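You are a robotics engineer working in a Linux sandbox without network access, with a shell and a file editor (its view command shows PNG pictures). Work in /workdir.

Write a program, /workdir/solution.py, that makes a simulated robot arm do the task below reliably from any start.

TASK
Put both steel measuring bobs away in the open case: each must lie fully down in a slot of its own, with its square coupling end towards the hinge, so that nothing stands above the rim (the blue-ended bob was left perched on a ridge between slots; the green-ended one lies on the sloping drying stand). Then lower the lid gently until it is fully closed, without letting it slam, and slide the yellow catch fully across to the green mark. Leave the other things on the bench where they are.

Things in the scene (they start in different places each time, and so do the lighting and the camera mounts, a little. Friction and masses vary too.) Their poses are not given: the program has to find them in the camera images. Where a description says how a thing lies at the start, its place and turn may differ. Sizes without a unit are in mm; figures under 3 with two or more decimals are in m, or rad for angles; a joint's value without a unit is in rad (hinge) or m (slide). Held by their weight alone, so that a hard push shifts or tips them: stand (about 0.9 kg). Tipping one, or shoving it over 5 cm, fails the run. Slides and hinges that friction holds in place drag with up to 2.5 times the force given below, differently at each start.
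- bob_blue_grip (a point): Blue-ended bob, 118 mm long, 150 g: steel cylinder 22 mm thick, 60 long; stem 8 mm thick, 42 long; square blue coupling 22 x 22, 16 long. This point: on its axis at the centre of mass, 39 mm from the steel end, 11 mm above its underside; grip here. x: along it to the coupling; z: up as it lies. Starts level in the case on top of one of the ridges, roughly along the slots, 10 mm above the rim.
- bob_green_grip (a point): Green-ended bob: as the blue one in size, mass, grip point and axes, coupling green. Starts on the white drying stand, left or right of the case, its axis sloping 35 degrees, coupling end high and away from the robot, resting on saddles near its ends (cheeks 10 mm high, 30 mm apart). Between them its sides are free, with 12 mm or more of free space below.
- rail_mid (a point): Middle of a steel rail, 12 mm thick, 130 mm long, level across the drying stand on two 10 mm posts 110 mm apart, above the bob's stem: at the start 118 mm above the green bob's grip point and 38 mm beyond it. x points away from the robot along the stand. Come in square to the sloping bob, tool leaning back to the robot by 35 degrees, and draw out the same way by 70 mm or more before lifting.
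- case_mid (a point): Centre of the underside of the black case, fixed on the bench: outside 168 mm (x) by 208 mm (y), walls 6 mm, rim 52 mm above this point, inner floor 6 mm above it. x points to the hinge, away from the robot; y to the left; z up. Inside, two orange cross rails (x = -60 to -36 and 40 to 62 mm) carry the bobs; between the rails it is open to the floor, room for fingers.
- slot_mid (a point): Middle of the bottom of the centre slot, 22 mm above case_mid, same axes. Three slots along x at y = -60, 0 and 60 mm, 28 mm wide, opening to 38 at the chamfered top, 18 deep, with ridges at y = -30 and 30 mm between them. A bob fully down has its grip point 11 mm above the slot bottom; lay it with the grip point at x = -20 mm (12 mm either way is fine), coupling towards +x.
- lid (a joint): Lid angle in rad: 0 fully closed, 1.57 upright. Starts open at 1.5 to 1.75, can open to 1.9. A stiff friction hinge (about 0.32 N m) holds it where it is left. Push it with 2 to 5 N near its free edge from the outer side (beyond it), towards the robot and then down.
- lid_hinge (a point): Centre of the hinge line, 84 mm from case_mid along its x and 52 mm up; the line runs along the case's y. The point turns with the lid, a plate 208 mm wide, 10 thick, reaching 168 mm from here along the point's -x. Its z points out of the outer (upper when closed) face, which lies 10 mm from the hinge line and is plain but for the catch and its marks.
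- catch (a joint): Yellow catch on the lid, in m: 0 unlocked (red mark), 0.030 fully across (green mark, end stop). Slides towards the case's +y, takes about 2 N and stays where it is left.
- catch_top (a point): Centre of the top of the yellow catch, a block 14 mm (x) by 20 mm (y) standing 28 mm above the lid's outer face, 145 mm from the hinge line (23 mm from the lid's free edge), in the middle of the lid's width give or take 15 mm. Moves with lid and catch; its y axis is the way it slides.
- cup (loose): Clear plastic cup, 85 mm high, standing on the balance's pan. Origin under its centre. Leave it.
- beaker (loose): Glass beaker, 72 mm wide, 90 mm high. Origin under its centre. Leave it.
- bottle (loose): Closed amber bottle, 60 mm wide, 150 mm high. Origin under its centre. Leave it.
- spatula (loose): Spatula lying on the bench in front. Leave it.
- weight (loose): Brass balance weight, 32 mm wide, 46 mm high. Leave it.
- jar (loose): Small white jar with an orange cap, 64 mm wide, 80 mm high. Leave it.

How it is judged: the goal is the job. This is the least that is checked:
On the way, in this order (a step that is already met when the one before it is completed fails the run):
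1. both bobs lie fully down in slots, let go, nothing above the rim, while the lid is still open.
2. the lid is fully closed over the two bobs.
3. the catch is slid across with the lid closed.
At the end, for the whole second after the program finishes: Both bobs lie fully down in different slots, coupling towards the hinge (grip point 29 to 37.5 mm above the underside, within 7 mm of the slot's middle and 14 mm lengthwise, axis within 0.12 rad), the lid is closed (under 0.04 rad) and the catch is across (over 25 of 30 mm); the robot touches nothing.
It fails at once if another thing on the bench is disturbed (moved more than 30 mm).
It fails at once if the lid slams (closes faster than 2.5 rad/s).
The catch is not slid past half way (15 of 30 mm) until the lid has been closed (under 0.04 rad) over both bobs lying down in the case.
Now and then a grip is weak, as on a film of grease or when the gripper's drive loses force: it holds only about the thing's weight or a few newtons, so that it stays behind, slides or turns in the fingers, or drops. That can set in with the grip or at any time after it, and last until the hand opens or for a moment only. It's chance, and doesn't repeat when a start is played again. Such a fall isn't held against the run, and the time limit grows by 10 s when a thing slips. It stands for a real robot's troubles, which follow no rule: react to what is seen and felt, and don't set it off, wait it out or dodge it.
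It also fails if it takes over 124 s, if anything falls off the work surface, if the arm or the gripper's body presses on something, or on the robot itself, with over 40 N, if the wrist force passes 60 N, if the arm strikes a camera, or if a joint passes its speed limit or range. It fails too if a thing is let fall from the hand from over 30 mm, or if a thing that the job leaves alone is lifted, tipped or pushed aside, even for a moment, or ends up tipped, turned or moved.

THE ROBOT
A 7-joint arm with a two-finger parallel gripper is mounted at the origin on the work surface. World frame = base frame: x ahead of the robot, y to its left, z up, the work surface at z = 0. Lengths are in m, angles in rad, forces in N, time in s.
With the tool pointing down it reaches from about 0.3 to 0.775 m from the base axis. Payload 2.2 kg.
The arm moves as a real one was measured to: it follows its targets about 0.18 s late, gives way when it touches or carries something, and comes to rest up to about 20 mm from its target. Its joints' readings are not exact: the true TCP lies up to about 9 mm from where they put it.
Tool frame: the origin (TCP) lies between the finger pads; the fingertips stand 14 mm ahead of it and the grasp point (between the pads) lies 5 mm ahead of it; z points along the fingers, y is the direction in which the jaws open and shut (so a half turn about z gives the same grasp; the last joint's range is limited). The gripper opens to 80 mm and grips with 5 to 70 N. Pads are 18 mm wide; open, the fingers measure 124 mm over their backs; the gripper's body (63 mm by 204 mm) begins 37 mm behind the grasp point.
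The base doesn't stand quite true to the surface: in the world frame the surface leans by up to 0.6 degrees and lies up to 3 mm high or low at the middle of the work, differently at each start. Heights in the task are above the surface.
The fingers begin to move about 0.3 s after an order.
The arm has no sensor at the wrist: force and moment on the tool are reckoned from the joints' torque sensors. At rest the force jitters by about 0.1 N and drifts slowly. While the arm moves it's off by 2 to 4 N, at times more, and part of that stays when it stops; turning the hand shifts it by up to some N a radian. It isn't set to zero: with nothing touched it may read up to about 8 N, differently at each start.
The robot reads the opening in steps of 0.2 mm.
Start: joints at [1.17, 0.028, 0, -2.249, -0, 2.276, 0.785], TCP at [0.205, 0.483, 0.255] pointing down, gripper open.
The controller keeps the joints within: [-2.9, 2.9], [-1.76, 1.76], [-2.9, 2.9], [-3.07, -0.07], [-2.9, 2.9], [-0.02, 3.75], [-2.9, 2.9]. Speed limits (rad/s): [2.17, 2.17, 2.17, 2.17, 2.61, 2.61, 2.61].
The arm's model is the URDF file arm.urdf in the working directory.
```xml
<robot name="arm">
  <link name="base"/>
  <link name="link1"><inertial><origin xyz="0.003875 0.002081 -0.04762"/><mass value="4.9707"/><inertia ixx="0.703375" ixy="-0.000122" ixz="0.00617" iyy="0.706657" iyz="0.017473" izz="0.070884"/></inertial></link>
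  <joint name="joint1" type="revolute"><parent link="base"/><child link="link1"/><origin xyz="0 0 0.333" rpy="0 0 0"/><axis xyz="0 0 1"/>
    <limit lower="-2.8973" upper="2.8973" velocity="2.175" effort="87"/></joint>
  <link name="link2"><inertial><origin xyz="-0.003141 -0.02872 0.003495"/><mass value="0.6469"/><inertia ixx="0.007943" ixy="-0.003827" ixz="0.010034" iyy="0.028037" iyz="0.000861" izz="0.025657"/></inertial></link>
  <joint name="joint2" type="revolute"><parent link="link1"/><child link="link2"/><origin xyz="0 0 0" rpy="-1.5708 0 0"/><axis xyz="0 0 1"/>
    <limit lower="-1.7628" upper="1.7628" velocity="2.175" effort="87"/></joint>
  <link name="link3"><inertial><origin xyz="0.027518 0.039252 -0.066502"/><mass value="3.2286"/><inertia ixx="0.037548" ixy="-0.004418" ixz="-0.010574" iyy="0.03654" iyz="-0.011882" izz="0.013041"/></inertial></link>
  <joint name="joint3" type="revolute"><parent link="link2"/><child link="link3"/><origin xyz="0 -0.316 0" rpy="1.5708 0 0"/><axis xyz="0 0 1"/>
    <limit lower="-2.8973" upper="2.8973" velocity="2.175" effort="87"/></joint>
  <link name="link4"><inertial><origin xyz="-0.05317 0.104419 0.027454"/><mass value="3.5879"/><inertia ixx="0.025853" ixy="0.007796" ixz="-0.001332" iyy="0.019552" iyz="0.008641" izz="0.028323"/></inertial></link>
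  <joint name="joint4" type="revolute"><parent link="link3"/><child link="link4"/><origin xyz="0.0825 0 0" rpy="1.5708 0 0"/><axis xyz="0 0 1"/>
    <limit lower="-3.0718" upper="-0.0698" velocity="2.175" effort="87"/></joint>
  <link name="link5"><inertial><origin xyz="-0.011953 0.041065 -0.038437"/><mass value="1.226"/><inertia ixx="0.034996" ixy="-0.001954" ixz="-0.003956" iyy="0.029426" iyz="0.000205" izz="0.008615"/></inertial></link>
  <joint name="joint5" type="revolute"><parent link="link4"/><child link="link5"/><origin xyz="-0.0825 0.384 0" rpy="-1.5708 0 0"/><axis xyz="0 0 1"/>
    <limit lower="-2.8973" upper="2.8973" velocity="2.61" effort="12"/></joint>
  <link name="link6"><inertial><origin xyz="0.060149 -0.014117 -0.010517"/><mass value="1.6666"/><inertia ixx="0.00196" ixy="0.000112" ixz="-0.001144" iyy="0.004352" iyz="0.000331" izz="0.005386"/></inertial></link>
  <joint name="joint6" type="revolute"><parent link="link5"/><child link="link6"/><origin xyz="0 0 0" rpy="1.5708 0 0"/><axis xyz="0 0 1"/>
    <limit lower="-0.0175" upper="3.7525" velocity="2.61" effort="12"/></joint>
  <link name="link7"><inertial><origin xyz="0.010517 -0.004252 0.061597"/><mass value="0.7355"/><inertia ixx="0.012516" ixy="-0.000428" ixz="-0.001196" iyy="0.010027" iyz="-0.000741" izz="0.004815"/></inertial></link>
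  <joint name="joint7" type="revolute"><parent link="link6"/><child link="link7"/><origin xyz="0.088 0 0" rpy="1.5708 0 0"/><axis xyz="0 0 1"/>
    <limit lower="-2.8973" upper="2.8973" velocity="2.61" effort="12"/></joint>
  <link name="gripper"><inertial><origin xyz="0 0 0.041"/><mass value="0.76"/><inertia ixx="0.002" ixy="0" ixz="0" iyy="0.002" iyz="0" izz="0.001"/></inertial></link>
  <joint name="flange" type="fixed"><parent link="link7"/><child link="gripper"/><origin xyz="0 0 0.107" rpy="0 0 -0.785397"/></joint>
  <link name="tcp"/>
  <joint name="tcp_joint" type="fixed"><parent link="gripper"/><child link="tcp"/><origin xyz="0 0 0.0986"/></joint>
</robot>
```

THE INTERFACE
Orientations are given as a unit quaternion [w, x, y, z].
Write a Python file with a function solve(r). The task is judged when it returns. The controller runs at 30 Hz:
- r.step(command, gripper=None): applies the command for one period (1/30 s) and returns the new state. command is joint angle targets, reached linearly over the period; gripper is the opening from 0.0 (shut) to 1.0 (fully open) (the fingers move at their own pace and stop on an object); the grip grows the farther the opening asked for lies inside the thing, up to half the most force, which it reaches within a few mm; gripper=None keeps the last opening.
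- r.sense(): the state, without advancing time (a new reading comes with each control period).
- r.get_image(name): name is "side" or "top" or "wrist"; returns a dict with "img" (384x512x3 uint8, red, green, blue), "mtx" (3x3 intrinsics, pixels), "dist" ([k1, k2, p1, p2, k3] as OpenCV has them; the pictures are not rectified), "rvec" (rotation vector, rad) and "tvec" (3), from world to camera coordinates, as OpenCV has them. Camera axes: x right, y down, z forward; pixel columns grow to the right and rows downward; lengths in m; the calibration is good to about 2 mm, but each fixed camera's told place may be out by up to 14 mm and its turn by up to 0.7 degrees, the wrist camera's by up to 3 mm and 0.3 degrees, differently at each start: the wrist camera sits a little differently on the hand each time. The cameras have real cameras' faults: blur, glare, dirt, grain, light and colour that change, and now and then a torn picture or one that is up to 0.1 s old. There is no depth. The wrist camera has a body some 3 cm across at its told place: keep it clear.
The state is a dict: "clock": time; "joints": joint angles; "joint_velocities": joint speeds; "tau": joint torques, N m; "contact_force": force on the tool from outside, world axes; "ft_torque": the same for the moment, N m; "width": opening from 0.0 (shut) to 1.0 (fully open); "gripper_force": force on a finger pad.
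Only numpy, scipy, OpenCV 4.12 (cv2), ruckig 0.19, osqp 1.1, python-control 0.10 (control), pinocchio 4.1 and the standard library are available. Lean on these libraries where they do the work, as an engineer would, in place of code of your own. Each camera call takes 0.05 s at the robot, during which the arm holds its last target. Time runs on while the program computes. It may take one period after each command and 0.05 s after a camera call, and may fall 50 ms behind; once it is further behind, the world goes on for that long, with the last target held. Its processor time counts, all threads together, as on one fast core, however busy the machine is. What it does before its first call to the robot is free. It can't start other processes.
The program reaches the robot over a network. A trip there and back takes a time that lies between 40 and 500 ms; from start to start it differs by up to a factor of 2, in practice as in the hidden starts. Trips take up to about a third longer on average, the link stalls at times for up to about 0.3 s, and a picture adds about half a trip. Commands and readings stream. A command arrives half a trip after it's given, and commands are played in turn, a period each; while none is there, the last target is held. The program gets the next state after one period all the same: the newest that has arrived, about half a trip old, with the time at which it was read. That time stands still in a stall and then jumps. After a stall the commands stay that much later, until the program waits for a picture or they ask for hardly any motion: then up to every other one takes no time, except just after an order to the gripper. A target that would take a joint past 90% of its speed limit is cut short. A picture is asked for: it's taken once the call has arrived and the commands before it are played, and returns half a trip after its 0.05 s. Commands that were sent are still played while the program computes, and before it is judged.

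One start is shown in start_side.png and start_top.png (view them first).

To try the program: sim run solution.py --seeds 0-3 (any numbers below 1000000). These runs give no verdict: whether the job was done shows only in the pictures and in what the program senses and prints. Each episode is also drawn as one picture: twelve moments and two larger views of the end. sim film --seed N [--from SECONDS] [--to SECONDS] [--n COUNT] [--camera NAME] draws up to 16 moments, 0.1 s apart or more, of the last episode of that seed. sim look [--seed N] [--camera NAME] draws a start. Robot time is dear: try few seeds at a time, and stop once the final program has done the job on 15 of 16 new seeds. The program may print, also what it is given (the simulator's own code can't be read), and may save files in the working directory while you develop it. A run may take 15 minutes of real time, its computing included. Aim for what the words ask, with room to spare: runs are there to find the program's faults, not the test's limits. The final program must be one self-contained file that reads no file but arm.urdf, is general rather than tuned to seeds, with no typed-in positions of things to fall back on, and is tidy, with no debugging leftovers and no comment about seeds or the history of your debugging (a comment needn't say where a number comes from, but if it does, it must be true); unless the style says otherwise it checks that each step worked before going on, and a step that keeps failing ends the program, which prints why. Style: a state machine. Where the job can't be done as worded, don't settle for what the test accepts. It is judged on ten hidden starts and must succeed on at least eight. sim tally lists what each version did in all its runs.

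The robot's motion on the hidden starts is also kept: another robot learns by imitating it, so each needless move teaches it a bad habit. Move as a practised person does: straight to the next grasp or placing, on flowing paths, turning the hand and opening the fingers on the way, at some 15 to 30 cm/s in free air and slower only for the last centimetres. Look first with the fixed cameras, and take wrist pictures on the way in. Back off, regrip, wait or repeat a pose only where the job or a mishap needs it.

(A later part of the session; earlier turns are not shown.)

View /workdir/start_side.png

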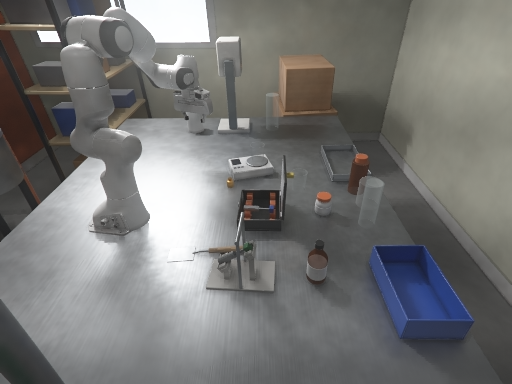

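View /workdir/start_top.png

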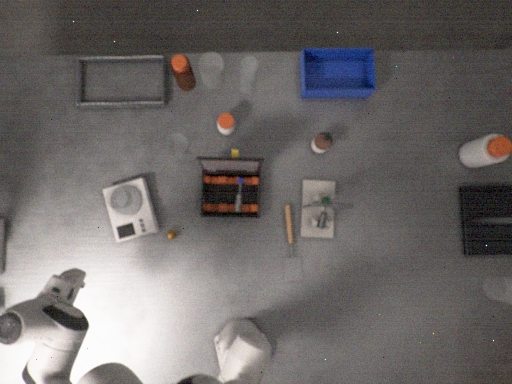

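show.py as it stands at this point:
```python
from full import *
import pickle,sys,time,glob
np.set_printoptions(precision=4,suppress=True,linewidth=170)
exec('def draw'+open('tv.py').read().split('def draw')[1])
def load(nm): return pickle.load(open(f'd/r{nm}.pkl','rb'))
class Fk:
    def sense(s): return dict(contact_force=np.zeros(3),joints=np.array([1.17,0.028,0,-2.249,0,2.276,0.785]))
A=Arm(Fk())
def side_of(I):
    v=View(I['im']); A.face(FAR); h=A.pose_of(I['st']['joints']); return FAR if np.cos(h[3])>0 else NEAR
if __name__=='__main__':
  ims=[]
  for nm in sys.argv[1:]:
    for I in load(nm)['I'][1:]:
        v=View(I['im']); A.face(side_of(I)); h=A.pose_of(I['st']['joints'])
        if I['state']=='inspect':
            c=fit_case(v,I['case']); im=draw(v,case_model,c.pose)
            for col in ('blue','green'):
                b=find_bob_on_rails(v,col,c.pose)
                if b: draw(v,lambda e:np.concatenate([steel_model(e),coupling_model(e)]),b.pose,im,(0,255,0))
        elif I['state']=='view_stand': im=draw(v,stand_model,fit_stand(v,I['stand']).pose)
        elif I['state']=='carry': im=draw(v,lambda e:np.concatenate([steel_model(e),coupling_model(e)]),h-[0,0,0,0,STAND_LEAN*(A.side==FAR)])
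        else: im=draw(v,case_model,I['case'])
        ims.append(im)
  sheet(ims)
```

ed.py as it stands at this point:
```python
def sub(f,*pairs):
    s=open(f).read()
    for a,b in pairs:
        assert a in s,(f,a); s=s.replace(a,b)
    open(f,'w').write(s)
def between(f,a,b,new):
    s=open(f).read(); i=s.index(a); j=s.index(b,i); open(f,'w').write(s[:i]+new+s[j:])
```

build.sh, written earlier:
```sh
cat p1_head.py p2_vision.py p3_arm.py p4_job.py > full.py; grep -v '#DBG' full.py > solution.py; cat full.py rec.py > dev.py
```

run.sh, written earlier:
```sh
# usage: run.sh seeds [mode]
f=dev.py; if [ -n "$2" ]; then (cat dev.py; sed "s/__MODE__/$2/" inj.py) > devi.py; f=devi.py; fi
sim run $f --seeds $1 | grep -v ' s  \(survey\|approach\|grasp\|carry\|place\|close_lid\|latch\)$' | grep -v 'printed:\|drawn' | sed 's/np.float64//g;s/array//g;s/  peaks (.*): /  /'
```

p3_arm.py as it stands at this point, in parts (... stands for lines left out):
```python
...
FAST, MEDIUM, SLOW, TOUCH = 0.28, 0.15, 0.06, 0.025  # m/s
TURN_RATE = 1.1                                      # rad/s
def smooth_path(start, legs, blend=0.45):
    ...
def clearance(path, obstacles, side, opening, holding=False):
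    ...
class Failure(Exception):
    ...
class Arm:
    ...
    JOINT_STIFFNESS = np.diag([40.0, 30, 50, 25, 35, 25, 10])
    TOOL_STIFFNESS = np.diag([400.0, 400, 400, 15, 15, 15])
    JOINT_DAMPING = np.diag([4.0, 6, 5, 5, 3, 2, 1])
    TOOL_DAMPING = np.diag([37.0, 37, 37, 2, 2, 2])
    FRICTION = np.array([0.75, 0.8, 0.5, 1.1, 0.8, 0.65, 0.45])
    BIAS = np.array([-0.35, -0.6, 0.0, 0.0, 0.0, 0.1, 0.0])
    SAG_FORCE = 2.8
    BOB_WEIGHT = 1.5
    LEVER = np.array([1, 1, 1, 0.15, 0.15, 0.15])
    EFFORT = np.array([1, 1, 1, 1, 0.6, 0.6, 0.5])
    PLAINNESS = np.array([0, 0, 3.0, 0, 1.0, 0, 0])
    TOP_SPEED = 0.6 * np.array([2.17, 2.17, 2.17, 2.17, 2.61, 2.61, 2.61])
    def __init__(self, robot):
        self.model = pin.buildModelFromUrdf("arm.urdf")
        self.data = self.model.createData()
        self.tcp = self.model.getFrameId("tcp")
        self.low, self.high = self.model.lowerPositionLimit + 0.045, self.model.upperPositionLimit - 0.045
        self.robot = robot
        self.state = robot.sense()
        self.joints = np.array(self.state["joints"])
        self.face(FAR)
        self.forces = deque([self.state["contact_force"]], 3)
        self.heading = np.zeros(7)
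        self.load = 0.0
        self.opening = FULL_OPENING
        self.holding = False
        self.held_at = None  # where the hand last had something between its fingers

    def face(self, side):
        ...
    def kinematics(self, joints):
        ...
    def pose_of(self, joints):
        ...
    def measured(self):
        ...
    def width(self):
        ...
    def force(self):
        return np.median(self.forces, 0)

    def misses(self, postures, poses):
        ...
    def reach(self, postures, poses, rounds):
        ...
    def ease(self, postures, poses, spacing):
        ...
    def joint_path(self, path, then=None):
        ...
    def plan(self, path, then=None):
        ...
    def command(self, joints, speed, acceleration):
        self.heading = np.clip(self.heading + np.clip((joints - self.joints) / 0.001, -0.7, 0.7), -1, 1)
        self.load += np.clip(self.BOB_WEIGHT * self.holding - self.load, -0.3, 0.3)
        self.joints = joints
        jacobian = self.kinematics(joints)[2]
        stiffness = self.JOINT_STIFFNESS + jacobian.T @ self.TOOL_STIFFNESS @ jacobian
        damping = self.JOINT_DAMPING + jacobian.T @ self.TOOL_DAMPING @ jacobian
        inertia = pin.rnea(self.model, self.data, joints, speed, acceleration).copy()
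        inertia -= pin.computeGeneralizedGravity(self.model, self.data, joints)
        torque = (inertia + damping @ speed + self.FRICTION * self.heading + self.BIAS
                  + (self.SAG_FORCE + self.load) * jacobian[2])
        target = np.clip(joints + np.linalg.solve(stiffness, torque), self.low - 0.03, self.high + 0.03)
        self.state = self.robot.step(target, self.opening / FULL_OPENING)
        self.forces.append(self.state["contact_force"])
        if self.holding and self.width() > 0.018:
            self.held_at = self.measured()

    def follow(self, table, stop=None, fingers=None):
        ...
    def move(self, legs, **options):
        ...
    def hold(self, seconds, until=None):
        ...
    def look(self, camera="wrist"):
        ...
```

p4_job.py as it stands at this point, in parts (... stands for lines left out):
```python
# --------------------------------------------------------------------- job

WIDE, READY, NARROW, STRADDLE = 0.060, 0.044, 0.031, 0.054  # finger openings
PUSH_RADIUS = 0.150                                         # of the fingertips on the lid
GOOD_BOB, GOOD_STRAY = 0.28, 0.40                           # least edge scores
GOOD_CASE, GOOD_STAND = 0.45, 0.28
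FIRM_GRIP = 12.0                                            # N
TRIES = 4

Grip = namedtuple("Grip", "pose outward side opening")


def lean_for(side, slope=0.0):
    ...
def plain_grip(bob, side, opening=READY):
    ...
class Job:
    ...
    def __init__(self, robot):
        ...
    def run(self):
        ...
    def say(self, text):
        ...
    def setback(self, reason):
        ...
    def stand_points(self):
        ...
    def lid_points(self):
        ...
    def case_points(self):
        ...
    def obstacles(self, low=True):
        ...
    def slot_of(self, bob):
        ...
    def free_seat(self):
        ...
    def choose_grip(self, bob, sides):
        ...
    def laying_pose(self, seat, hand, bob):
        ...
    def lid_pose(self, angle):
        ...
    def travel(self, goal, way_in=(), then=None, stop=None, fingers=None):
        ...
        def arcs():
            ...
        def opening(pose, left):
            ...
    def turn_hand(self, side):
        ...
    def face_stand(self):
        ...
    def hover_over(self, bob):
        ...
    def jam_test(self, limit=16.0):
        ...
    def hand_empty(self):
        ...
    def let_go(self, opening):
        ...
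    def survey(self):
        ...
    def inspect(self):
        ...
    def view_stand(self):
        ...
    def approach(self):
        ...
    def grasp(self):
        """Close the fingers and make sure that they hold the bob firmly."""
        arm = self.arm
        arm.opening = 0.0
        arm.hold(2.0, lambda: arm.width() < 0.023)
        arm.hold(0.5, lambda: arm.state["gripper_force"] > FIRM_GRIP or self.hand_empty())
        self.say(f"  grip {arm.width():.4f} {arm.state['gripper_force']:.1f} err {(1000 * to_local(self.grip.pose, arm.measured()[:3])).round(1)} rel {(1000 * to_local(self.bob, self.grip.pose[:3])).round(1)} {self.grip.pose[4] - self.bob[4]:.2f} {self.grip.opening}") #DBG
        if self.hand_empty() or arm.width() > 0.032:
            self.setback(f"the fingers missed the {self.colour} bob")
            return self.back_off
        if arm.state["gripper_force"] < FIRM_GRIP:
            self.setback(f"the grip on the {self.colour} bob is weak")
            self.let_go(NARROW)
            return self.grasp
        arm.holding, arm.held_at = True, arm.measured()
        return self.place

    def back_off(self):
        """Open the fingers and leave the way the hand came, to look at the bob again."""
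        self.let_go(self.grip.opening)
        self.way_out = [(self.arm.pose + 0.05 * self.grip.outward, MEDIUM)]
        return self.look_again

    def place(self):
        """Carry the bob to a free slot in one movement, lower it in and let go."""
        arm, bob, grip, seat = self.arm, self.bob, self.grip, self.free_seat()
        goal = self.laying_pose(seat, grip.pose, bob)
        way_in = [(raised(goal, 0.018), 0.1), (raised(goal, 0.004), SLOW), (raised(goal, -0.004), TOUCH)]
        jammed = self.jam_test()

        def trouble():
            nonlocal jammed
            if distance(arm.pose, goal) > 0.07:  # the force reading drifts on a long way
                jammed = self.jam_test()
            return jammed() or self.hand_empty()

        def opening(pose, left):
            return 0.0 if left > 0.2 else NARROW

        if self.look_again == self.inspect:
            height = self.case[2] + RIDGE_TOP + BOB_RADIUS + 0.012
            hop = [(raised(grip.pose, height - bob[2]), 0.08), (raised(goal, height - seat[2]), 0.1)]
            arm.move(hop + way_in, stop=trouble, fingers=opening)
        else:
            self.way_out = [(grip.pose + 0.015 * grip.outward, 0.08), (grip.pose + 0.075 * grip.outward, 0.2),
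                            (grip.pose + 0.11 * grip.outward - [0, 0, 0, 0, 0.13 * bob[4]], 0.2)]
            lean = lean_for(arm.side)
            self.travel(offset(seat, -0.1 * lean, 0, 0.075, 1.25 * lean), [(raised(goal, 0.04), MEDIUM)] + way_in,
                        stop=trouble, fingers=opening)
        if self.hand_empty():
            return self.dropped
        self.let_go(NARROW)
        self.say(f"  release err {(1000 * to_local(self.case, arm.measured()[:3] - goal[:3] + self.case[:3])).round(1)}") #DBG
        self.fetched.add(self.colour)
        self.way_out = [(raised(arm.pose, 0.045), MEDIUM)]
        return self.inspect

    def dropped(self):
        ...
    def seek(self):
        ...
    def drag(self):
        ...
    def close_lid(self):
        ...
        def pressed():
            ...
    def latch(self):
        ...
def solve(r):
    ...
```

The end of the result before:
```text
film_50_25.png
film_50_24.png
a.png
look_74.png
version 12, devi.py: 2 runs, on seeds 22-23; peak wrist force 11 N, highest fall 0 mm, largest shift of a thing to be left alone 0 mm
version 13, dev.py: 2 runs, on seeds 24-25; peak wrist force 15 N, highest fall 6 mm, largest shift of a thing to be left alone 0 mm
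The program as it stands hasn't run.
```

```bash
cd /workdir && cat rec.py; cat plot.py
```

View /workdir/pics/film_50_25.png

```text

import pickle as _pk
_solve=solve
class _Rec:
    def __init__(s,r): s.r=r; s.L=[]; s.I=[]; s.job=None
    def sense(s): return s.r.sense()
    def step(s,q,g=None):
        st=s.r.step(q,g); a=s.job.arm; s.L.append((np.array(q),st,g,a.joints.copy(),a.pose.copy(),a.heading.copy(),a.load)); return st
    def get_image(s,n):
        im=s.r.get_image(n); j=s.job
        s.I.append(dict(im=im,name=n,k=len(s.L),st=s.r.sense(),case=j.case,stand=j.stand,state=s.cur,colour=j.colour)); return im
def solve(r):
    R=_Rec(r); log=[]
    say=Job.say; init=Job.__init__
    def say2(self,t):
        if hasattr(self,t): R.cur=t
        log.append((len(R.L),t)); say(self,t)
    def init2(self,rb): R.job=self; init(self,rb)
    Job.say=say2; Job.__init__=init2
    try: _solve(R)
    finally:
        nm=int(abs(np.ravel(R.I[0]['im']['tvec'])[0])*1e6); print('rec',nm)
        _pk.dump(dict(L=R.L,I=R.I,log=log),open(f'd/r{nm}.pkl','wb'))
from show import *
import matplotlib; matplotlib.use('Agg'); import matplotlib.pyplot as plt
n=len(sys.argv)-1; f,ax=plt.subplots(4*n,1,figsize=(18,7.5*n))
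for k,nm in enumerate(sys.argv[1:]):
    d=load(nm); L=d['L']; a=ax[4*k:]; A.face(side_of(d['I'][1]))
    t=np.array([l[1]['clock'] for l in L]); P=np.array([A.pose_of(l[1]['joints']) for l in L]); R=np.array([l[4] for l in L])
    V=np.array([A.kinematics(l[1]['joints'])[2][:3]@l[1]['joint_velocities'] for l in L])
    a[0].plot(t,np.linalg.norm(V,axis=1),'k'); a[0].plot(t,P[:,2])
    for i,s in d['log']:
        if ' ' not in s: a[0].text(t[min(i,len(t)-1)],.3,s)
    e=[]
    for i in range(len(L)):
        S=R[max(i-30,0):i+1,:3]; S=np.stack([np.interp(np.linspace(0,len(S)-1,600),np.arange(len(S)),c) for c in S.T],1); D=P[i,:3]-S; e.append(D[np.linalg.norm(D,axis=1).argmin()])
    a[1].plot(t,np.array(e)*1e3); a[1].set_ylim(-12,12)
    a[2].plot(t,[l[1]['contact_force'] for l in L])
    a[3].plot(t,[l[1]['width']*80 for l in L]); a[3].plot(t,[l[1]['gripper_force'] for l in L])
for a in ax: a.grid()
plt.tight_layout(); plt.savefig('pics/b.png',dpi=85)
```

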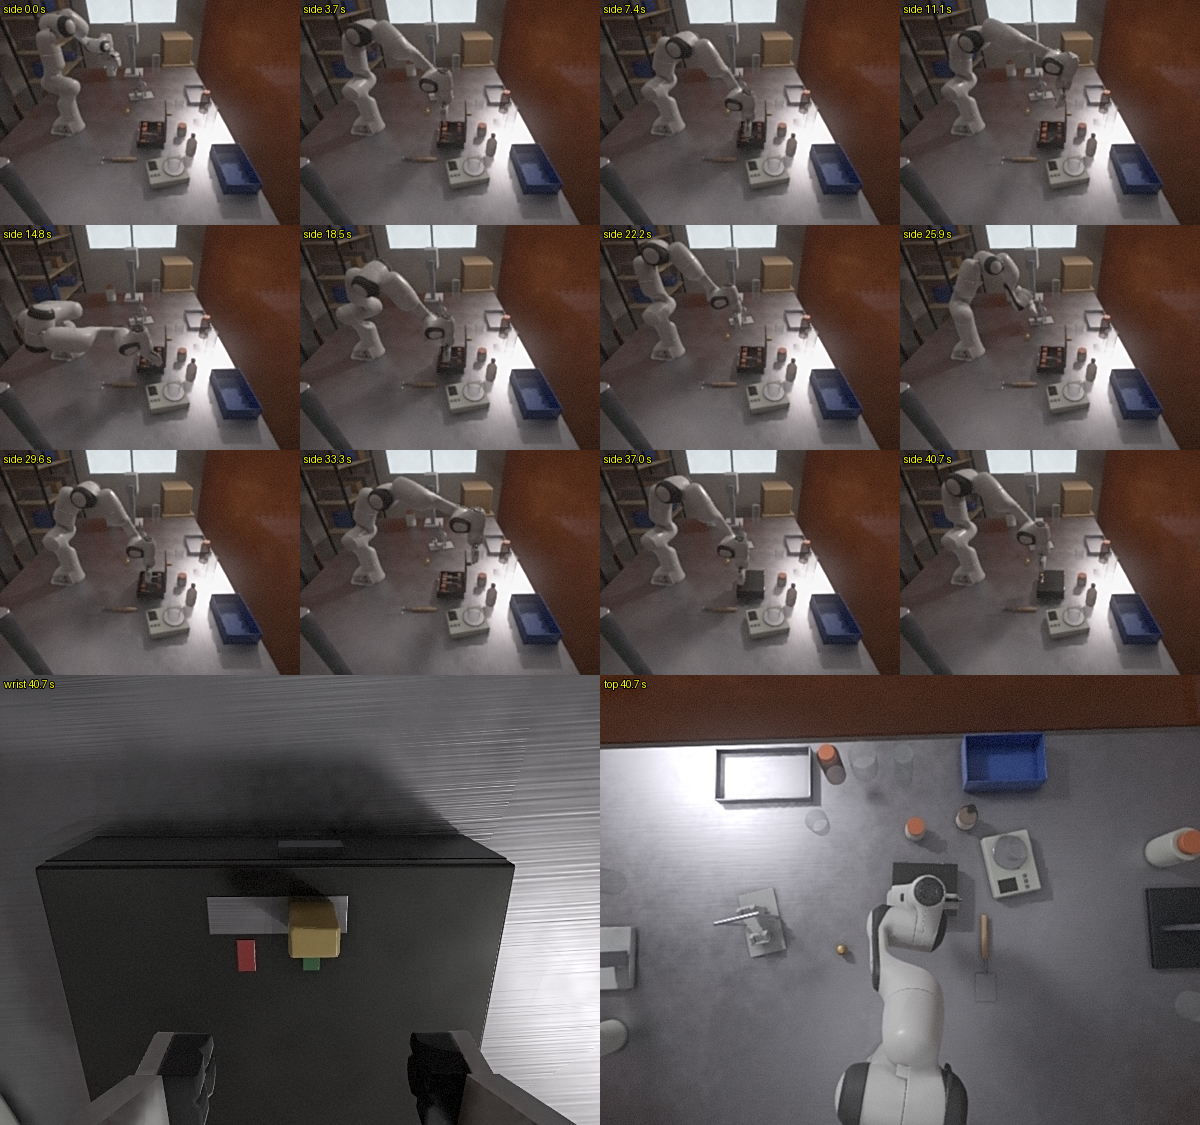

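```bash
cd /workdir && OMP_NUM_THREADS=1 python3 - <<'E'
from show import *
for nm,t0,t1 in(('4779',13.2,15),('19247',5.3,7)):
    d=load(nm)
    for l in d['L'][::2]:
        s=l[1]
        if t0<s['clock']<t1: print('%.2f w %.1f f %.1f'%(s['clock'],s['width']*80,s['gripper_force']),np.round(s['contact_force'],1),l[4].round(3))
    print()
for l in d['L'][::15]:
    s=l[1]
    if 9<s['clock']<22: print('%.1f'%s['clock'],np.round(s['joints'],2),l[4].round(2))
E
```

```text
13.22 w 43.4 f 0.0 [-1.  -2.5  3. ] [0.489 0.414 0.095 0.217 0.611]
13.33 w 33.9 f 0.0 [-0.9 -2.5  2.9] [0.489 0.414 0.095 0.217 0.611]
13.38 w 30.1 f 0.0 [-0.7 -2.5  2.9] [0.489 0.414 0.095 0.217 0.611]
13.44 w 23.5 f 0.2 [-0.9 -2.1  3.1] [0.489 0.414 0.095 0.217 0.611]
13.51 w 21.2 f 34.9 [-1.  -2.8  2.6] [0.489 0.414 0.095 0.217 0.611]
13.58 w 21.2 f 34.9 [-0.9 -2.8  2.5] [0.488 0.414 0.095 0.217 0.611]
13.67 w 21.2 f 26.2 [-0.7 -2.6  2.3] [0.488 0.414 0.096 0.217 0.611]
13.74 w 21.6 f 11.8 [-0.7 -2.7  2.5] [0.486 0.413 0.099 0.217 0.611]
13.81 w 21.6 f 11.5 [-0.9 -3.   2.5] [0.483 0.413 0.103 0.217 0.611]
13.88 w 21.6 f 11.4 [-1.  -2.8  2.7] [0.479 0.412 0.109 0.217 0.611]
13.94 w 21.6 f 11.4 [-0.1 -2.5  2.4] [0.474 0.411 0.116 0.217 0.611]
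14.01 w 21.6 f 11.4 [ 0.  -2.6  1. ] [0.467 0.409 0.126 0.217 0.611]
14.06 w 21.6 f 11.4 [ 1.4 -2.3  0.2] [0.46  0.408 0.137 0.217 0.61 ]
14.12 w 21.6 f 11.4 [ 2.2 -1.9 -0.4] [0.453 0.406 0.148 0.217 0.605]
14.19 w 21.6 f 11.4 [ 3.3 -1.8 -1.8] [0.445 0.404 0.158 0.217 0.592]
14.27 w 20.8 f 11.1 [ 2.1 -2.8 -0.7] [0.438 0.402 0.168 0.216 0.571]
14.30 w 14.7 f 0.0 [ 2.1 -0.8 -0.3] [0.433 0.396 0.175 0.212 0.543]
14.33 w 8.1 f 0.0 [ 2.1 -0.9 -1.6] [0.431 0.386 0.178 0.205 0.51 ]
14.47 w 0.4 f 0.0 [ 2.1 -2.3  0. ] [0.43  0.375 0.177 0.197 0.483]
14.51 w 0.4 f 0.0 [ 0.2 -1.4 -0.5] [0.431 0.367 0.176 0.191 0.467]
14.57 w 0.4 f 0.0 [ 1.9 -2.5 -1.1] [0.431 0.364 0.175 0.189 0.461]
14.65 w 0.4 f 0.0 [ 0.4 -0.4  0.1] [0.431 0.364 0.175 0.189 0.461]
14.74 w 0.4 f 0.0 [0.1 0.7 1.6] [0.431 0.364 0.175 0.189 0.461]
14.79 w 0.4 f 0.0 [-0.1  1.   3. ] [0.431 0.364 0.175 0.189 0.461]
14.86 w 0.4 f 0.0 [ 0.7 -1.4  2.7] [0.431 0.364 0.175 0.189 0.461]
14.94 w 0.4 f 0.0 [ 1.3 -2.4  1.4] [0.431 0.364 0.175 0.189 0.461]
14.99 w 0.4 f 0.0 [ 1.6 -2.1  1.1] [0.431 0.364 0.175 0.189 0.461]

5.32 w 44.0 f 0.0 [ 0.2 -2.6  1.9] [ 0.534 -0.141  0.058 -0.07   0.   ]
5.34 w 43.4 f 0.0 [-0.  -2.8  1.4] [ 0.534 -0.141  0.058 -0.07   0.   ]
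5.40 w 39.3 f 0.0 [-0.1 -2.8  1.6] [ 0.534 -0.141  0.058 -0.07   0.   ]
5.51 w 29.1 f 0.0 [ 0.  -2.5  1.5] [ 0.534 -0.141  0.058 -0.07   0.   ]
5.58 w 22.6 f 1.0 [-0.3 -3.9  1.1] [ 0.534 -0.141  0.058 -0.07   0.   ]
5.64 w 21.2 f 34.7 [ 0.1 -2.6  1.4] [ 0.534 -0.141  0.058 -0.07   0.   ]
5.72 w 21.2 f 34.7 [ 0.1 -2.8  1.4] [ 0.534 -0.141  0.058 -0.07   0.   ]
5.78 w 21.2 f 34.7 [ 0.3 -2.7  1.4] [ 0.534 -0.141  0.059 -0.07   0.   ]
5.84 w 21.6 f 10.7 [ 0.4 -2.5  1.4] [ 0.534 -0.14   0.062 -0.07   0.   ]
5.89 w 21.6 f 9.6 [ 0.1 -2.6  1.3] [ 0.534 -0.139  0.065 -0.069  0.   ]
5.97 w 21.6 f 9.5 [-0.2 -2.2  0.7] [ 0.534 -0.136  0.067 -0.068  0.   ]
6.02 w 21.6 f 9.5 [-0.1 -1.9  0.1] [ 0.534 -0.132  0.069 -0.065  0.   ]
6.12 w 21.6 f 9.5 [-0.6 -1.9 -2.2] [ 0.533 -0.126  0.069 -0.061  0.   ]
6.18 w 21.6 f 9.5 [ 0.3 -3.1 -1. ] [ 0.532 -0.12   0.069 -0.057  0.   ]
6.25 w 21.0 f 9.5 [ 0.1 -4.   1.1] [ 0.532 -0.115  0.067 -0.054  0.   ]
6.31 w 18.3 f 10.0 [-1.  -5.1  7. ] [ 0.532 -0.112  0.064 -0.052  0.   ]
6.38 w 6.0 f 0.0 [ 0.8 -4.9  0.5] [ 0.532 -0.111  0.06  -0.051  0.   ]
6.45 w 1.5 f 0.0 [ 0.8 -4.2  1.2] [ 0.531 -0.11   0.057 -0.051  0.   ]
6.50 w 0.6 f 3.8 [ 1.1 -4.   5.2] [ 0.531 -0.11   0.055 -0.051  0.   ]
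6.54 w 0.4 f 5.9 [-1.6 -4.  12.2] [ 0.531 -0.11   0.055 -0.051  0.   ]
6.62 w 0.4 f 6.2 [-1.3 -3.4 12.4] [ 0.531 -0.11   0.055 -0.051  0.   ]
6.71 w 0.4 f 5.9 [-1.6 -1.5 11.9] [ 0.531 -0.11   0.055 -0.051  0.   ]
6.73 w 0.4 f 5.8 [-0.8 -1.3 11.6] [ 0.531 -0.11   0.055 -0.051  0.   ]
6.84 w 0.4 f 2.8 [ 0.1 -1.6  8.1] [ 0.531 -0.11   0.055 -0.051  0.   ]
6.92 w 0.4 f 0.7 [ 1.  -3.3  3.2] [ 0.531 -0.11   0.055 -0.051  0.   ]
6.98 w 0.4 f 0.4 [ 1.8 -1.   2.7] [ 0.531 -0.11   0.055 -0.051  0.   ]

9.6 [-0.19  0.2  -0.01 -2.21  0.    2.41 -2.51] [ 0.56 -0.11  0.23 -0.02 -0.13]
10.1 [-0.17  0.32 -0.   -1.78 -0.04  1.85 -2.51] [ 0.58 -0.11  0.27  0.   -0.25]
11.2 [-0.22  0.34  0.05 -1.73 -0.07  1.81 -2.53] [ 0.57 -0.13  0.26  0.14 -0.28]
11.7 [-0.74  0.38  0.6  -1.77 -0.34  1.8  -2.65] [ 0.56 -0.16  0.25  0.44 -0.24]
12.1 [-1.27  0.5   1.14 -1.92 -0.62  1.9  -2.76] [ 0.54 -0.17  0.25  0.72 -0.03]
13.5 [-1.6   0.76  1.47 -2.05 -0.86  1.97 -2.86] [ 0.54 -0.17  0.24  0.75  0.01]
14.0 [-1.63  1.    1.5  -2.07 -1.07  1.93 -2.79] [ 0.54 -0.18  0.15  0.78  0.16]
14.4 [-1.67  1.29  1.39 -2.13 -1.33  2.07 -2.77] [ 0.54 -0.18  0.07  0.81  0.28]
14.9 [-1.61  1.27  1.22 -2.11 -1.32  2.27 -2.82] [ 0.54 -0.17  0.05  0.81  0.28]
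15.5 [-1.53  1.19  1.12 -2.09 -1.27  2.39 -2.83] [ 0.54 -0.17  0.04  0.81  0.28]
16.0 [-1.51  1.17  1.09 -2.09 -1.25  2.42 -2.83] [ 0.54 -0.17  0.04  0.81  0.28]
16.5 [-1.51  1.18  1.1  -2.09 -1.26  2.41 -2.84] [ 0.54 -0.18  0.07  0.81  0.28]
17.0 [-1.69  1.28  1.35 -2.15 -1.31  2.15 -2.82] [ 0.52 -0.18  0.14  0.66  0.2 ]
17.5 [-1.57  0.87  1.27 -2.23 -1.07  2.33 -2.46] [ 0.53 -0.13  0.12  0.13  0.05]
17.9 [-1.17  0.56  0.93 -2.23 -0.71  2.46 -2.09] [ 0.53 -0.11  0.07 -0.05  0.  ]
18.5 [-0.84  0.55  0.59 -2.22 -0.61  2.61 -2.09] [ 0.53 -0.11  0.05 -0.05  0.  ]
19.0 [-0.75  0.56  0.5  -2.22 -0.57  2.65 -2.11] [ 0.53 -0.11  0.04 -0.05  0.  ]
19.5 [-0.75  0.57  0.49 -2.21 -0.57  2.65 -2.11] [ 0.53 -0.11  0.05 -0.05  0.  ]
20.0 [-0.69  0.47  0.46 -2.24 -0.4   2.63 -2.23] [ 0.53 -0.11  0.15 -0.05  0.  ]
21.1 [-0.46  0.21  0.25 -2.22 -0.07  2.41 -2.46] [ 0.54 -0.11  0.18 -0.05  0.  ]
21.6 [-0.41  0.16  0.25 -2.3  -0.06  2.49 -2.44] [ 0.5  -0.01  0.18 -0.01  0.11]
```

```bash
cd /workdir && OMP_NUM_THREADS=1 python3 - <<'E'
from show import *
import glob,os
for f in sorted(glob.glob('d/r*.pkl'),key=os.path.getmtime):
    d=pickle.load(open(f,'rb')); L=d['L']
    g=np.array([l[2] if l[2] is not None else 1 for l in L]); F=np.array([l[1]['gripper_force'] for l in L]); W=np.array([l[1]['width']*80 for l in L]); T=np.array([l[1]['clock'] for l in L])
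    i=0; out=[]
    while i<len(L):
        if g[i]==0 and F[i]>3 and W[i]>17:
            j=i
            while j<len(L) and g[j]==0 and W[j]>14: j+=1
            f_=F[i+2:j]
            if len(f_):
                k=np.flatnonzero(f_<28)
                out.append('[%.1fs min %.0f max %.0f w %.1f-%.1f%s]'%(T[j-1]-T[i],f_.min(),f_.max(),W[i+2:j].min(),W[i+2:j].max(),'' if not len(k) else ' WEAK from %.2f n=%d med %.0f'%(T[i+2+k[0]]-T[i],len(k),np.median(f_[k]))))
            i=j+1
        else: i+=1
    print(f,*out,[s.strip() for _,s in d['log'] if 'slipped' in s or 'weak' in s])
E
cat inj.py
```

```text
d/r191.pkl [1.6s min 35 max 35 w 21.2-21.2] [5.1s min 35 max 35 w 21.0-21.2] []
d/r26752.pkl [1.7s min 35 max 35 w 21.0-21.0] [4.9s min 35 max 35 w 21.0-21.0] []
d/r24775.pkl [1.2s min 35 max 35 w 21.2-21.2] [1.1s min 33 max 33 w 18.1-18.1] [4.2s min 35 max 35 w 21.0-21.0] []
d/r40540.pkl [1.3s min 10 max 35 w 21.0-21.6 WEAK from 0.69 n=2 med 12] [4.2s min 35 max 35 w 21.0-21.0] []
d/r10435.pkl [1.3s min 35 max 35 w 21.0-21.0] [4.1s min 14 max 35 w 21.0-21.4 WEAK from 2.03 n=2 med 18] [1.1s min 34 max 34 w 20.1-20.1] []
d/r21651.pkl [1.3s min 35 max 35 w 21.2-21.2] [5.2s min 35 max 35 w 21.0-21.2] [1.3s min 33 max 34 w 21.6-21.6] []
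d/r44349.pkl [1.4s min 35 max 35 w 21.0-21.0] [4.7s min 35 max 35 w 21.0-21.0] []
d/r25223.pkl [1.3s min 35 max 35 w 21.0-21.0] [4.6s min 35 max 35 w 21.0-21.0] []
d/r61868.pkl [1.3s min 35 max 35 w 21.0-21.2] [4.1s min 35 max 35 w 21.0-21.0] []
d/r6791.pkl [1.5s min 33 max 34 w 19.1-19.1] [4.7s min 35 max 35 w 21.0-21.0] []
d/r4938.pkl [1.3s min 35 max 35 w 21.2-21.2] [4.6s min 35 max 35 w 21.0-21.0] []
d/r8102.pkl [1.3s min 35 max 35 w 21.0-21.0] [4.2s min 35 max 35 w 21.0-21.0] []
d/r24969.pkl [1.4s min 34 max 34 w 21.2-21.2] [4.0s min 35 max 35 w 21.0-21.0] []
d/r44704.pkl [1.2s min 9 max 40 w 19.3-21.6 WEAK from 0.20 n=18 med 9] [4.5s min 15 max 35 w 21.0-21.4 WEAK from 2.43 n=2 med 18] []
d/r13193.pkl [1.4s min 35 max 35 w 21.2-21.2] [4.5s min 35 max 35 w 21.2-21.2] []
d/r37365.pkl [1.4s min 35 max 35 w 21.2-21.2] [5.1s min 34 max 35 w 21.0-21.2] []
d/r28789.pkl [1.3s min 35 max 35 w 21.2-21.2] [0.6s min 4 max 35 w 21.0-21.6 WEAK from 0.22 n=15 med 4] [2.8s min 0 max 35 w 16.4-26.4 WEAK from 2.35 n=15 med 0] [3.8s min 35 max 35 w 20.2-20.2] ['the green bob slipped out', 'the green bob slipped out']
d/r5113.pkl [1.4s min 35 max 35 w 21.0-21.0] [2.5s min 0 max 35 w 21.2-26.4 WEAK from 2.12 n=11 med 0] [3.8s min 35 max 35 w 21.2-21.2] [0.8s min 14 max 35 w 18.5-21.4 WEAK from 0.18 n=18 med 14] [1.4s min 35 max 35 w 21.2-21.2] ['the green bob slipped out', 'the green bob slipped out over the case']
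d/r14629.pkl [1.4s min 35 max 35 w 21.0-21.0] [2.2s min 0 max 35 w 21.0-26.4 WEAK from 1.89 n=11 med 0] [0.3s min 0 max 11 w 31.0-31.0 WEAK from 0.05 n=7 med 7] [3.1s min 34 max 34 w 19.9-19.9] [1.4s min 35 max 35 w 21.0-21.0] ['the green bob slipped out']
d/r7679.pkl [1.2s min 35 max 35 w 21.0-21.2] [2.7s min 0 max 35 w 17.9-26.4 WEAK from 1.85 n=17 med 0] [0.6s min 10 max 35 w 14.3-19.9 WEAK from 0.20 n=14 med 10] [3.8s min 35 max 35 w 21.0-21.2] [3.1s min 35 max 35 w 21.0-21.0] ['the green bob slipped out', 'the green bob slipped out']
d/r55316.pkl [1.2s min 3 max 39 w 16.0-21.8 WEAK from 0.22 n=14 med 3] [3.9s min 26 max 35 w 21.0-21.2 WEAK from 0.27 n=10 med 26] [1.3s min 35 max 35 w 21.0-21.0] []
d/r22390.pkl [1.4s min 22 max 35 w 21.0-21.4 WEAK from 0.22 n=33 med 22] [0.7s min 0 max 35 w 14.5-21.4 WEAK from 0.19 n=17 med 13] [4.9s min 35 max 35 w 21.2-21.2] ['the green bob slipped out']
d/r7107.pkl [1.3s min 35 max 35 w 21.2-21.2] [4.6s min 35 max 35 w 21.2-21.2] []
d/r37219.pkl [1.3s min 35 max 35 w 20.8-20.8] [4.3s min 35 max 35 w 21.0-21.0] []
d/r4779.pkl [1.3s min 35 max 35 w 21.2-21.2] [0.8s min 0 max 35 w 14.7-21.6 WEAK from 0.19 n=22 med 11] [2.9s min 35 max 35 w 21.2-21.2] ['the green bob slipped out']
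d/r19247.pkl [0.7s min 9 max 35 w 18.3-21.6 WEAK from 0.20 n=16 med 9] [2.6s min 34 max 34 w 20.1-20.1] [3.6s min 35 max 35 w 21.0-21.0] ['the blue bob slipped out']

# dev only: imitate slips by overriding the gripper order / offsetting the grip
_solve2=solve
def solve(r):
    MODE=__MODE__
    class W:
        n=None; done=False
        def sense(s): return r.sense()
        def get_image(s,n): return r.get_image(n)
        def step(s,q,g=None):
            j=W.job
            if j.colour==MODE[1] and j.arm.holding and not s.done and MODE[0]=='drop':
                if s.n is None and distance(j.arm.pose,j.bob)>MODE[2]: s.n=0
                if s.n is not None:
                    s.n+=1; g=0.33; s.done=s.n>9
            return r.step(q,g)
    init=Job.__init__
    def init3(self,rb): W.job=self; init(self,rb)
    Job.__init__=init3
    if MODE[0]=='off':
        ap=Job.approach; st={}
        def approach(self):
            if self.colour==MODE[1] and not st:
                st['x']=1; true=self.grip; self.grip=true._replace(pose=offset(self.bob,MODE[2],pitch=true.pose[4]+MODE[3])); n=ap(self); self.grip=true; return n
            return ap(self)
        Job.approach=approach
    _solve2(W())
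```

```bash
cd /workdir && grep -n "def grasp" -A75 p4_job.py | grep -n "DBG\|def \|move\|travel"; python3 - <<'E'
from ed import *
sub('p3_arm.py',
('''        self.forces = deque([self.state["contact_force"]], 3)
''','''        self.readings = deque([self.state], 3)
'''),
('''        return np.median(self.forces, 0)
''','''        return np.median([state["contact_force"] for state in self.readings], 0)

    def squeeze(self):
        return np.median([state["gripper_force"] for state in self.readings])
'''),
('''        self.forces.append(self.state["contact_force"])
''','''        self.readings.append(self.state)
'''))
sub('p4_job.py',
('FIRM_GRIP = 12.0 ','FIRM_GRIP = 18.0 '),
('arm.hold(0.5, lambda: arm.state["gripper_force"] > FIRM_GRIP or','arm.hold(0.5, lambda: arm.squeeze() > FIRM_GRIP or'),
('''        if arm.state["gripper_force"] < FIRM_GRIP:
            self.setback(f"the grip on the {self.colour} bob is weak")
            self.let_go(NARROW)
            return self.grasp
''','''        if arm.squeeze() < FIRM_GRIP:
            return self.regrip
'''),
('''    def back_off(self):
''','''    def regrip(self):
        """The grip is weak and the bob has hardly left its rest: lay it back and take it anew."""
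        self.setback(f"the grip on the {self.colour} bob is weak")
        if distance(self.arm.pose, self.grip.pose) > 0.001:
            self.arm.move([(self.grip.pose, SLOW)], stop=self.jam_test(), fingers=lambda pose, left: NARROW)
        self.let_go(NARROW)
        return self.grasp

    def back_off(self):
'''),
('''        jammed = self.jam_test()

        def trouble():
            nonlocal jammed
''','''        jammed, weak = self.jam_test(), False

        def trouble():
            nonlocal jammed, weak
'''),
('''            return jammed() or self.hand_empty()
''','''            weak = arm.squeeze() < FIRM_GRIP and distance(arm.pose, grip.pose) < 0.013
            return weak or jammed() or self.hand_empty()
'''),
('''        if self.hand_empty():
            return self.dropped
''','''        if weak:
            return self.regrip
        if self.hand_empty():
            return self.dropped
'''))
E
sh build.sh; grep -n "forces" *.py | head; grep -n "def place" -A42 full.py
```

```text
1:288:    def grasp(self):
7:294-        self.say(f"  grip {arm.width():.4f} {arm.state['gripper_force']:.1f} err {(1000 * to_local(self.grip.pose, arm.measured()[:3])).round(1)} rel {(1000 * to_local(self.bob, self.grip.pose[:3])).round(1)} {self.grip.pose[4] - self.bob[4]:.2f} {self.grip.opening}") #DBG
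18:305-    def back_off(self):
24:311-    def place(self):
25:312-        """Carry the bob to a free slot in one movement, lower it in and let go."""
31:318-        def trouble():
37:324-        def opening(pose, left):
43:330-            arm.move(hop + way_in, stop=trouble, fingers=opening)
48:335-            self.travel(offset(seat, -0.1 * lean, 0, 0.075, 1.25 * lean), [(raised(goal, 0.04), MEDIUM)] + way_in,
53:340-        self.say(f"  release err {(1000 * to_local(self.case, arm.measured()[:3] - goal[:3] + self.case[:3])).round(1)}") #DBG
58:345-    def dropped(self):
73:360-    def seek(self):
devi.py:597:        self.forces = deque([self.state["contact_force"]], 3)
devi.py:629:        return np.median(self.forces, 0)
devi.py:714:        self.forces.append(self.state["contact_force"])
1067:    def place(self):
1068-        """Carry the bob to a free slot in one movement, lower it in and let go."""
1069-        arm, bob, grip, seat = self.arm, self.bob, self.grip, self.free_seat()
1070-        goal = self.laying_pose(seat, grip.pose, bob)
1071-        way_in = [(raised(goal, 0.018), 0.1), (raised(goal, 0.004), SLOW), (raised(goal, -0.004), TOUCH)]
1072-        jammed, weak = self.jam_test(), False
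1073-
1074-        def trouble():
1075-            nonlocal jammed, weak
1076-            if distance(arm.pose, goal) > 0.07:  # the force reading drifts on a long way
1077-                jammed = self.jam_test()
1078-            weak = arm.squeeze() < FIRM_GRIP and distance(arm.pose, grip.pose) < 0.013
1079-            return weak or jammed() or self.hand_empty()
1080-
1081-        def opening(pose, left):
1082-            return 0.0 if left > 0.2 else NARROW
1083-
1084-        if self.look_again == self.inspect:
1085-            height = self.case[2] + RIDGE_TOP + BOB_RADIUS + 0.012
1086-            hop = [(raised(grip.pose, height - bob[2]), 0.08), (raised(goal, height - seat[2]), 0.1)]
1087-            arm.move(hop + way_in, stop=trouble, fingers=opening)
1088-        else:
1089-            self.way_out = [(grip.pose + 0.015 * grip.outward, 0.08), (grip.pose + 0.075 * grip.outward, 0.2),
1090-                            (grip.pose + 0.11 * grip.outward - [0, 0, 0, 0, 0.13 * bob[4]], 0.2)]
1091-            lean = lean_for(arm.side)
1092-            self.travel(offset(seat, -0.1 * lean, 0, 0.075, 1.25 * lean), [(raised(goal, 0.04), MEDIUM)] + way_in,
1093-                        stop=trouble, fingers=opening)
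1094-        if weak:
1095-            return self.regrip
1096-        if self.hand_empty():
1097-            return self.dropped
1098-        self.let_go(NARROW)
1099-        self.say(f"  release err {(1000 * to_local(self.case, arm.measured()[:3] - goal[:3] + self.case[:3])).round(1)}") #DBG
1100-        self.fetched.add(self.colour)
1101-        self.way_out = [(raised(arm.pose, 0.045), MEDIUM)]
1102-        return self.inspect
1103-
1104-    def dropped(self):
1105-        """The fingers have closed on nothing on the way: decide where to look."""
1106-        self.setback(f"the {self.colour} bob slipped out")
1107-        arm = self.arm
1108-        self.let_go(NARROW)
1109-        if arm.pose[2] < self.case[2] + 0.09:
```

```bash
cd /workdir && python3 - <<'E'
from ed import *
sub('p4_job.py',
('distance(arm.pose, grip.pose) < 0.013','distance(arm.pose, grip.pose) < 0.011'),
('return 0.0 if left > 0.2 else NARROW','return NARROW if weak or left <= 0.2 else 0.0'),
('''        """The grip is weak and the bob has hardly left its rest: lay it back and take it anew."""
        self.setback(f"the grip on the {self.colour} bob is weak")
        if distance(self.arm.pose, self.grip.pose) > 0.001:
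            self.arm.move([(self.grip.pose, SLOW)], stop=self.jam_test(), fingers=lambda pose, left: NARROW)
''','''        """The grip is weak and the bob has hardly left its rest: open and take it anew."""
        self.setback(f"the grip on the {self.colour} bob is weak")
        if distance(self.arm.pose, self.grip.pose) > 0.001:
            self.arm.move([(self.grip.pose, SLOW)], stop=self.jam_test())
'''))
sub('inj.py',
('''            return r.step(q,g)
''','''            st=r.step(q,g)
            if MODE[0]=='weak' and j.arm.holding and j.colour not in s.seen:
                s.k+=1
                if s.k>5: st=dict(st,gripper_force=min(st['gripper_force'],10.0))
                if g>0: s.seen.append(j.colour); s.k=0
            return st
'''),('n=None; done=False','n=None; done=False; seen=[]; k=0'))
E
sh build.sh; sh run.sh 26 "('weak','')"; sh run.sh 27-28; sim tally | tail -3
```

```text
seed 26: ran (42.52 s, 2.27 s of it while the program computed)
  {'wrist_N': 6.91, 'joint_speed': 0.62}
      0.0 s    case [0.44  0.092 0.    0.1   0.   ] 0.57, stand [ 0.54  -0.376  0.087 -0.3    0.   ] 1.02, lid 1.75
      0.0 s  inspect
      2.9 s    case [0.4599 0.088  0.0036 0.0956 0.    ] 0.74
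      2.9 s    blue 0.6
      2.9 s    off seat 0: [ 0.8 29.  18.  29. ]
      5.0 s    grip 0.0212 35.0 err [-0.7  0.6  0.1] rel [0. 0. 0.] 0.17 0.044
      5.4 s  regrip
      5.4 s    the grip on the blue bob is weak
      6.8 s    grip 0.0212 34.9 err [-0.8  0.   0.9] rel [0. 0. 0.] 0.17 0.044
      8.8 s    release err [ 0.4 -0.1  3.3]
      8.8 s  inspect
     10.3 s    case [0.4591 0.0876 0.0026 0.0954 0.    ] 0.62
     10.3 s    blue 0.56
     10.3 s    off seat 0: [ 2.   0.8 -0.  -0.6]
     10.3 s  view_stand
     13.6 s    stand [ 0.5551 -0.3895  0.0879 -0.2705 -0.    ] 0.59 bob [-0.4  0.1  0.9 12.9  3.8] 0.78
     15.4 s    grip 0.0210 35.0 err [-0.2  1.5  0.1] rel [0. 0. 0.] 0.13 0.044
     15.9 s  regrip
     15.9 s    the grip on the green bob is weak
     17.3 s    grip 0.0121 0.0 err [-0.6  1.1  0.6] rel [0. 0. 0.] 0.13 0.044
     17.3 s    the fingers missed the green bob
     17.3 s  back_off
     18.2 s  view_stand
     19.6 s    the green bob is not on its saddles
     19.6 s  view_stand
     20.9 s    the green bob is not on its saddles
     20.9 s  seek
     23.2 s    rough [ 0.476 -0.373  0.138 -0.224 -0.663]
     24.6 s    fine (([ 0.473, -0.369,  0.122, -0.295, -0.635]), (0.43))
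     27.5 s    grip 0.0135 0.0 err [-1.3  1.3  1. ] rel [0. 0. 0.] 0.47 0.044
     27.5 s    the fingers missed the green bob
     27.5 s  back_off
     28.4 s  seek
     30.2 s    rough [ 0.472 -0.367  0.095 -0.346 -0.539]
     31.6 s    fine (([ 0.473, -0.367,  0.112, -0.315, -0.605]), (0.45))
     34.3 s    grip 0.0135 0.0 err [-1.1  1.9  1. ] rel [0. 0. 0.] 0.47 0.044
     34.3 s    the fingers missed the green bob
     34.3 s  back_off
     35.1 s  seek
     36.9 s    rough [ 0.472 -0.367  0.095 -0.349 -0.535]
     38.3 s    fine (([ 0.472, -0.367,  0.112, -0.311, -0.6  ]), (0.45))
     41.0 s    grip 0.0102 0.0 err [-1.   2.1  1.1] rel [0. 0. 0.] 0.47 0.044
     41.0 s    the fingers missed the green bob
    Stopped: the fingers missed the green bob (4 times)
    rec 19366
1 run
seed 27: ran (28.92 s, 0.65 s of it while the program computed)
  {'wrist_N': 14.2, 'joint_speed': 0.62}
      0.0 s    case [ 0.512  0.024  0.    -0.1    0.   ] 0.57, stand [ 0.452  0.24   0.087 -0.06   0.   ] 1.27, lid 1.80
      0.0 s  inspect
      3.5 s    case [ 0.5208  0.0285  0.0072 -0.0703  0.    ] 0.69
      3.5 s    blue 0.47
      3.5 s    off seat 0: [  7.8 -30.8  18.  -29.4]
      5.6 s    grip 0.0210 35.0 err [-1.8 -1.  -0. ] rel [0. 0. 0.] 0.00 0.044
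      7.6 s    release err [-1.3  0.2 -0.1]
      7.6 s  inspect
      9.3 s    case [ 0.5207  0.0281  0.0078 -0.0686  0.    ] 0.72
      9.3 s    blue 0.52
      9.3 s    off seat 0: [-0.3  4.7  0.   2.5]
      9.3 s  view_stand
     11.9 s    stand [ 0.449   0.2494  0.0948 -0.0329  0.    ] 0.48 bob [-0.3 -0.  -0.2 -6.9  2.7] 0.69
     13.8 s    grip 0.0210 35.0 err [ 0.3 -0.9  0.1] rel [0. 0. 0.] 0.00 0.044
     17.9 s    release err [-1.3 -0.8  0.5]
     17.9 s  inspect
     19.7 s    case [ 0.5206  0.0282  0.0076 -0.0686  0.    ] 0.68
     19.7 s    blue 0.54
     19.7 s    off seat 0: [-0.3  3.7  0.   3. ]
     19.7 s    green 0.59
     19.7 s    off seat -1: [ 1.9  4.6 -0.   0.3]
     24.4 s    lid err [-2.   3.4 -2. ] [-7.7  1.8 13.4]
     27.5 s    catch 0.01614911600296835
     27.5 s  done: both bobs are in the case, the lid is closed and the catch is across
    rec 30335
seed 28: ran (30.54 s, 0.88 s of it while the program computed)
  {'wrist_N': 15.2, 'joint_speed': 0.61}
      0.0 s    case [ 0.476 -0.032  0.    -0.18   0.   ] 0.55, stand [ 0.432 -0.24   0.087 -0.18   0.   ] 1.19, lid 1.74
      0.0 s  inspect
      3.5 s    case [ 0.4849 -0.0496  0.0066 -0.199   0.    ] 0.66
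      3.5 s    blue 0.59
      3.5 s    off seat -1: [-6.4 34.8 18.  28.4]
      5.6 s    grip 0.0212 34.7 err [-0.8 -0.5  0.3] rel [0. 0. 0.] 0.17 0.044
      7.5 s    release err [-0.5  0.1  1. ]
      7.5 s  inspect
      9.1 s    case [ 0.4842 -0.0499  0.0059 -0.1964  0.    ] 0.59
      9.1 s    blue 0.49
      9.1 s    off seat 0: [ 1.4  2.1 -0.  -0.8]
      9.1 s  view_stand
     12.7 s    stand [ 0.4365 -0.2569  0.0898 -0.1573 -0.    ] 0.44 bob [-0.1 -0.4 -0.9 12.2  1.2] 0.58
     14.8 s    grip 0.0210 35.0 err [0.  1.5 0.7] rel [0. 0. 0.] 0.13 0.044
     19.6 s    release err [-0.7  0.4  0.5]
     19.6 s  inspect
     21.3 s    case [ 0.4841 -0.0498  0.0059 -0.1949  0.    ] 0.53
     21.3 s    blue 0.52
     21.3 s    off seat 0: [ 1.6  1.9 -0.  -0.9]
     21.3 s    green 0.51
     21.3 s    off seat 1: [1.1 1.1 0.  3.3]
     26.0 s    lid err [ 0.5  2.3 -0.5] [-7.2  1.4 14.4]
     29.1 s    catch 0.015478878918513942
     29.1 s  done: both bobs are in the case, the lid is closed and the catch is across
    rec 6690
2 run
version 14, devi.py: 1 runs, on seeds 26; peak wrist force 7 N, highest fall 5 mm, largest shift of a thing to be left alone 0 mm
version 15, dev.py: 2 runs, on seeds 27-28; peak wrist force 15 N, highest fall 0 mm, largest shift of a thing to be left alone 0 mm
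The program as it stands hasn't run.
```

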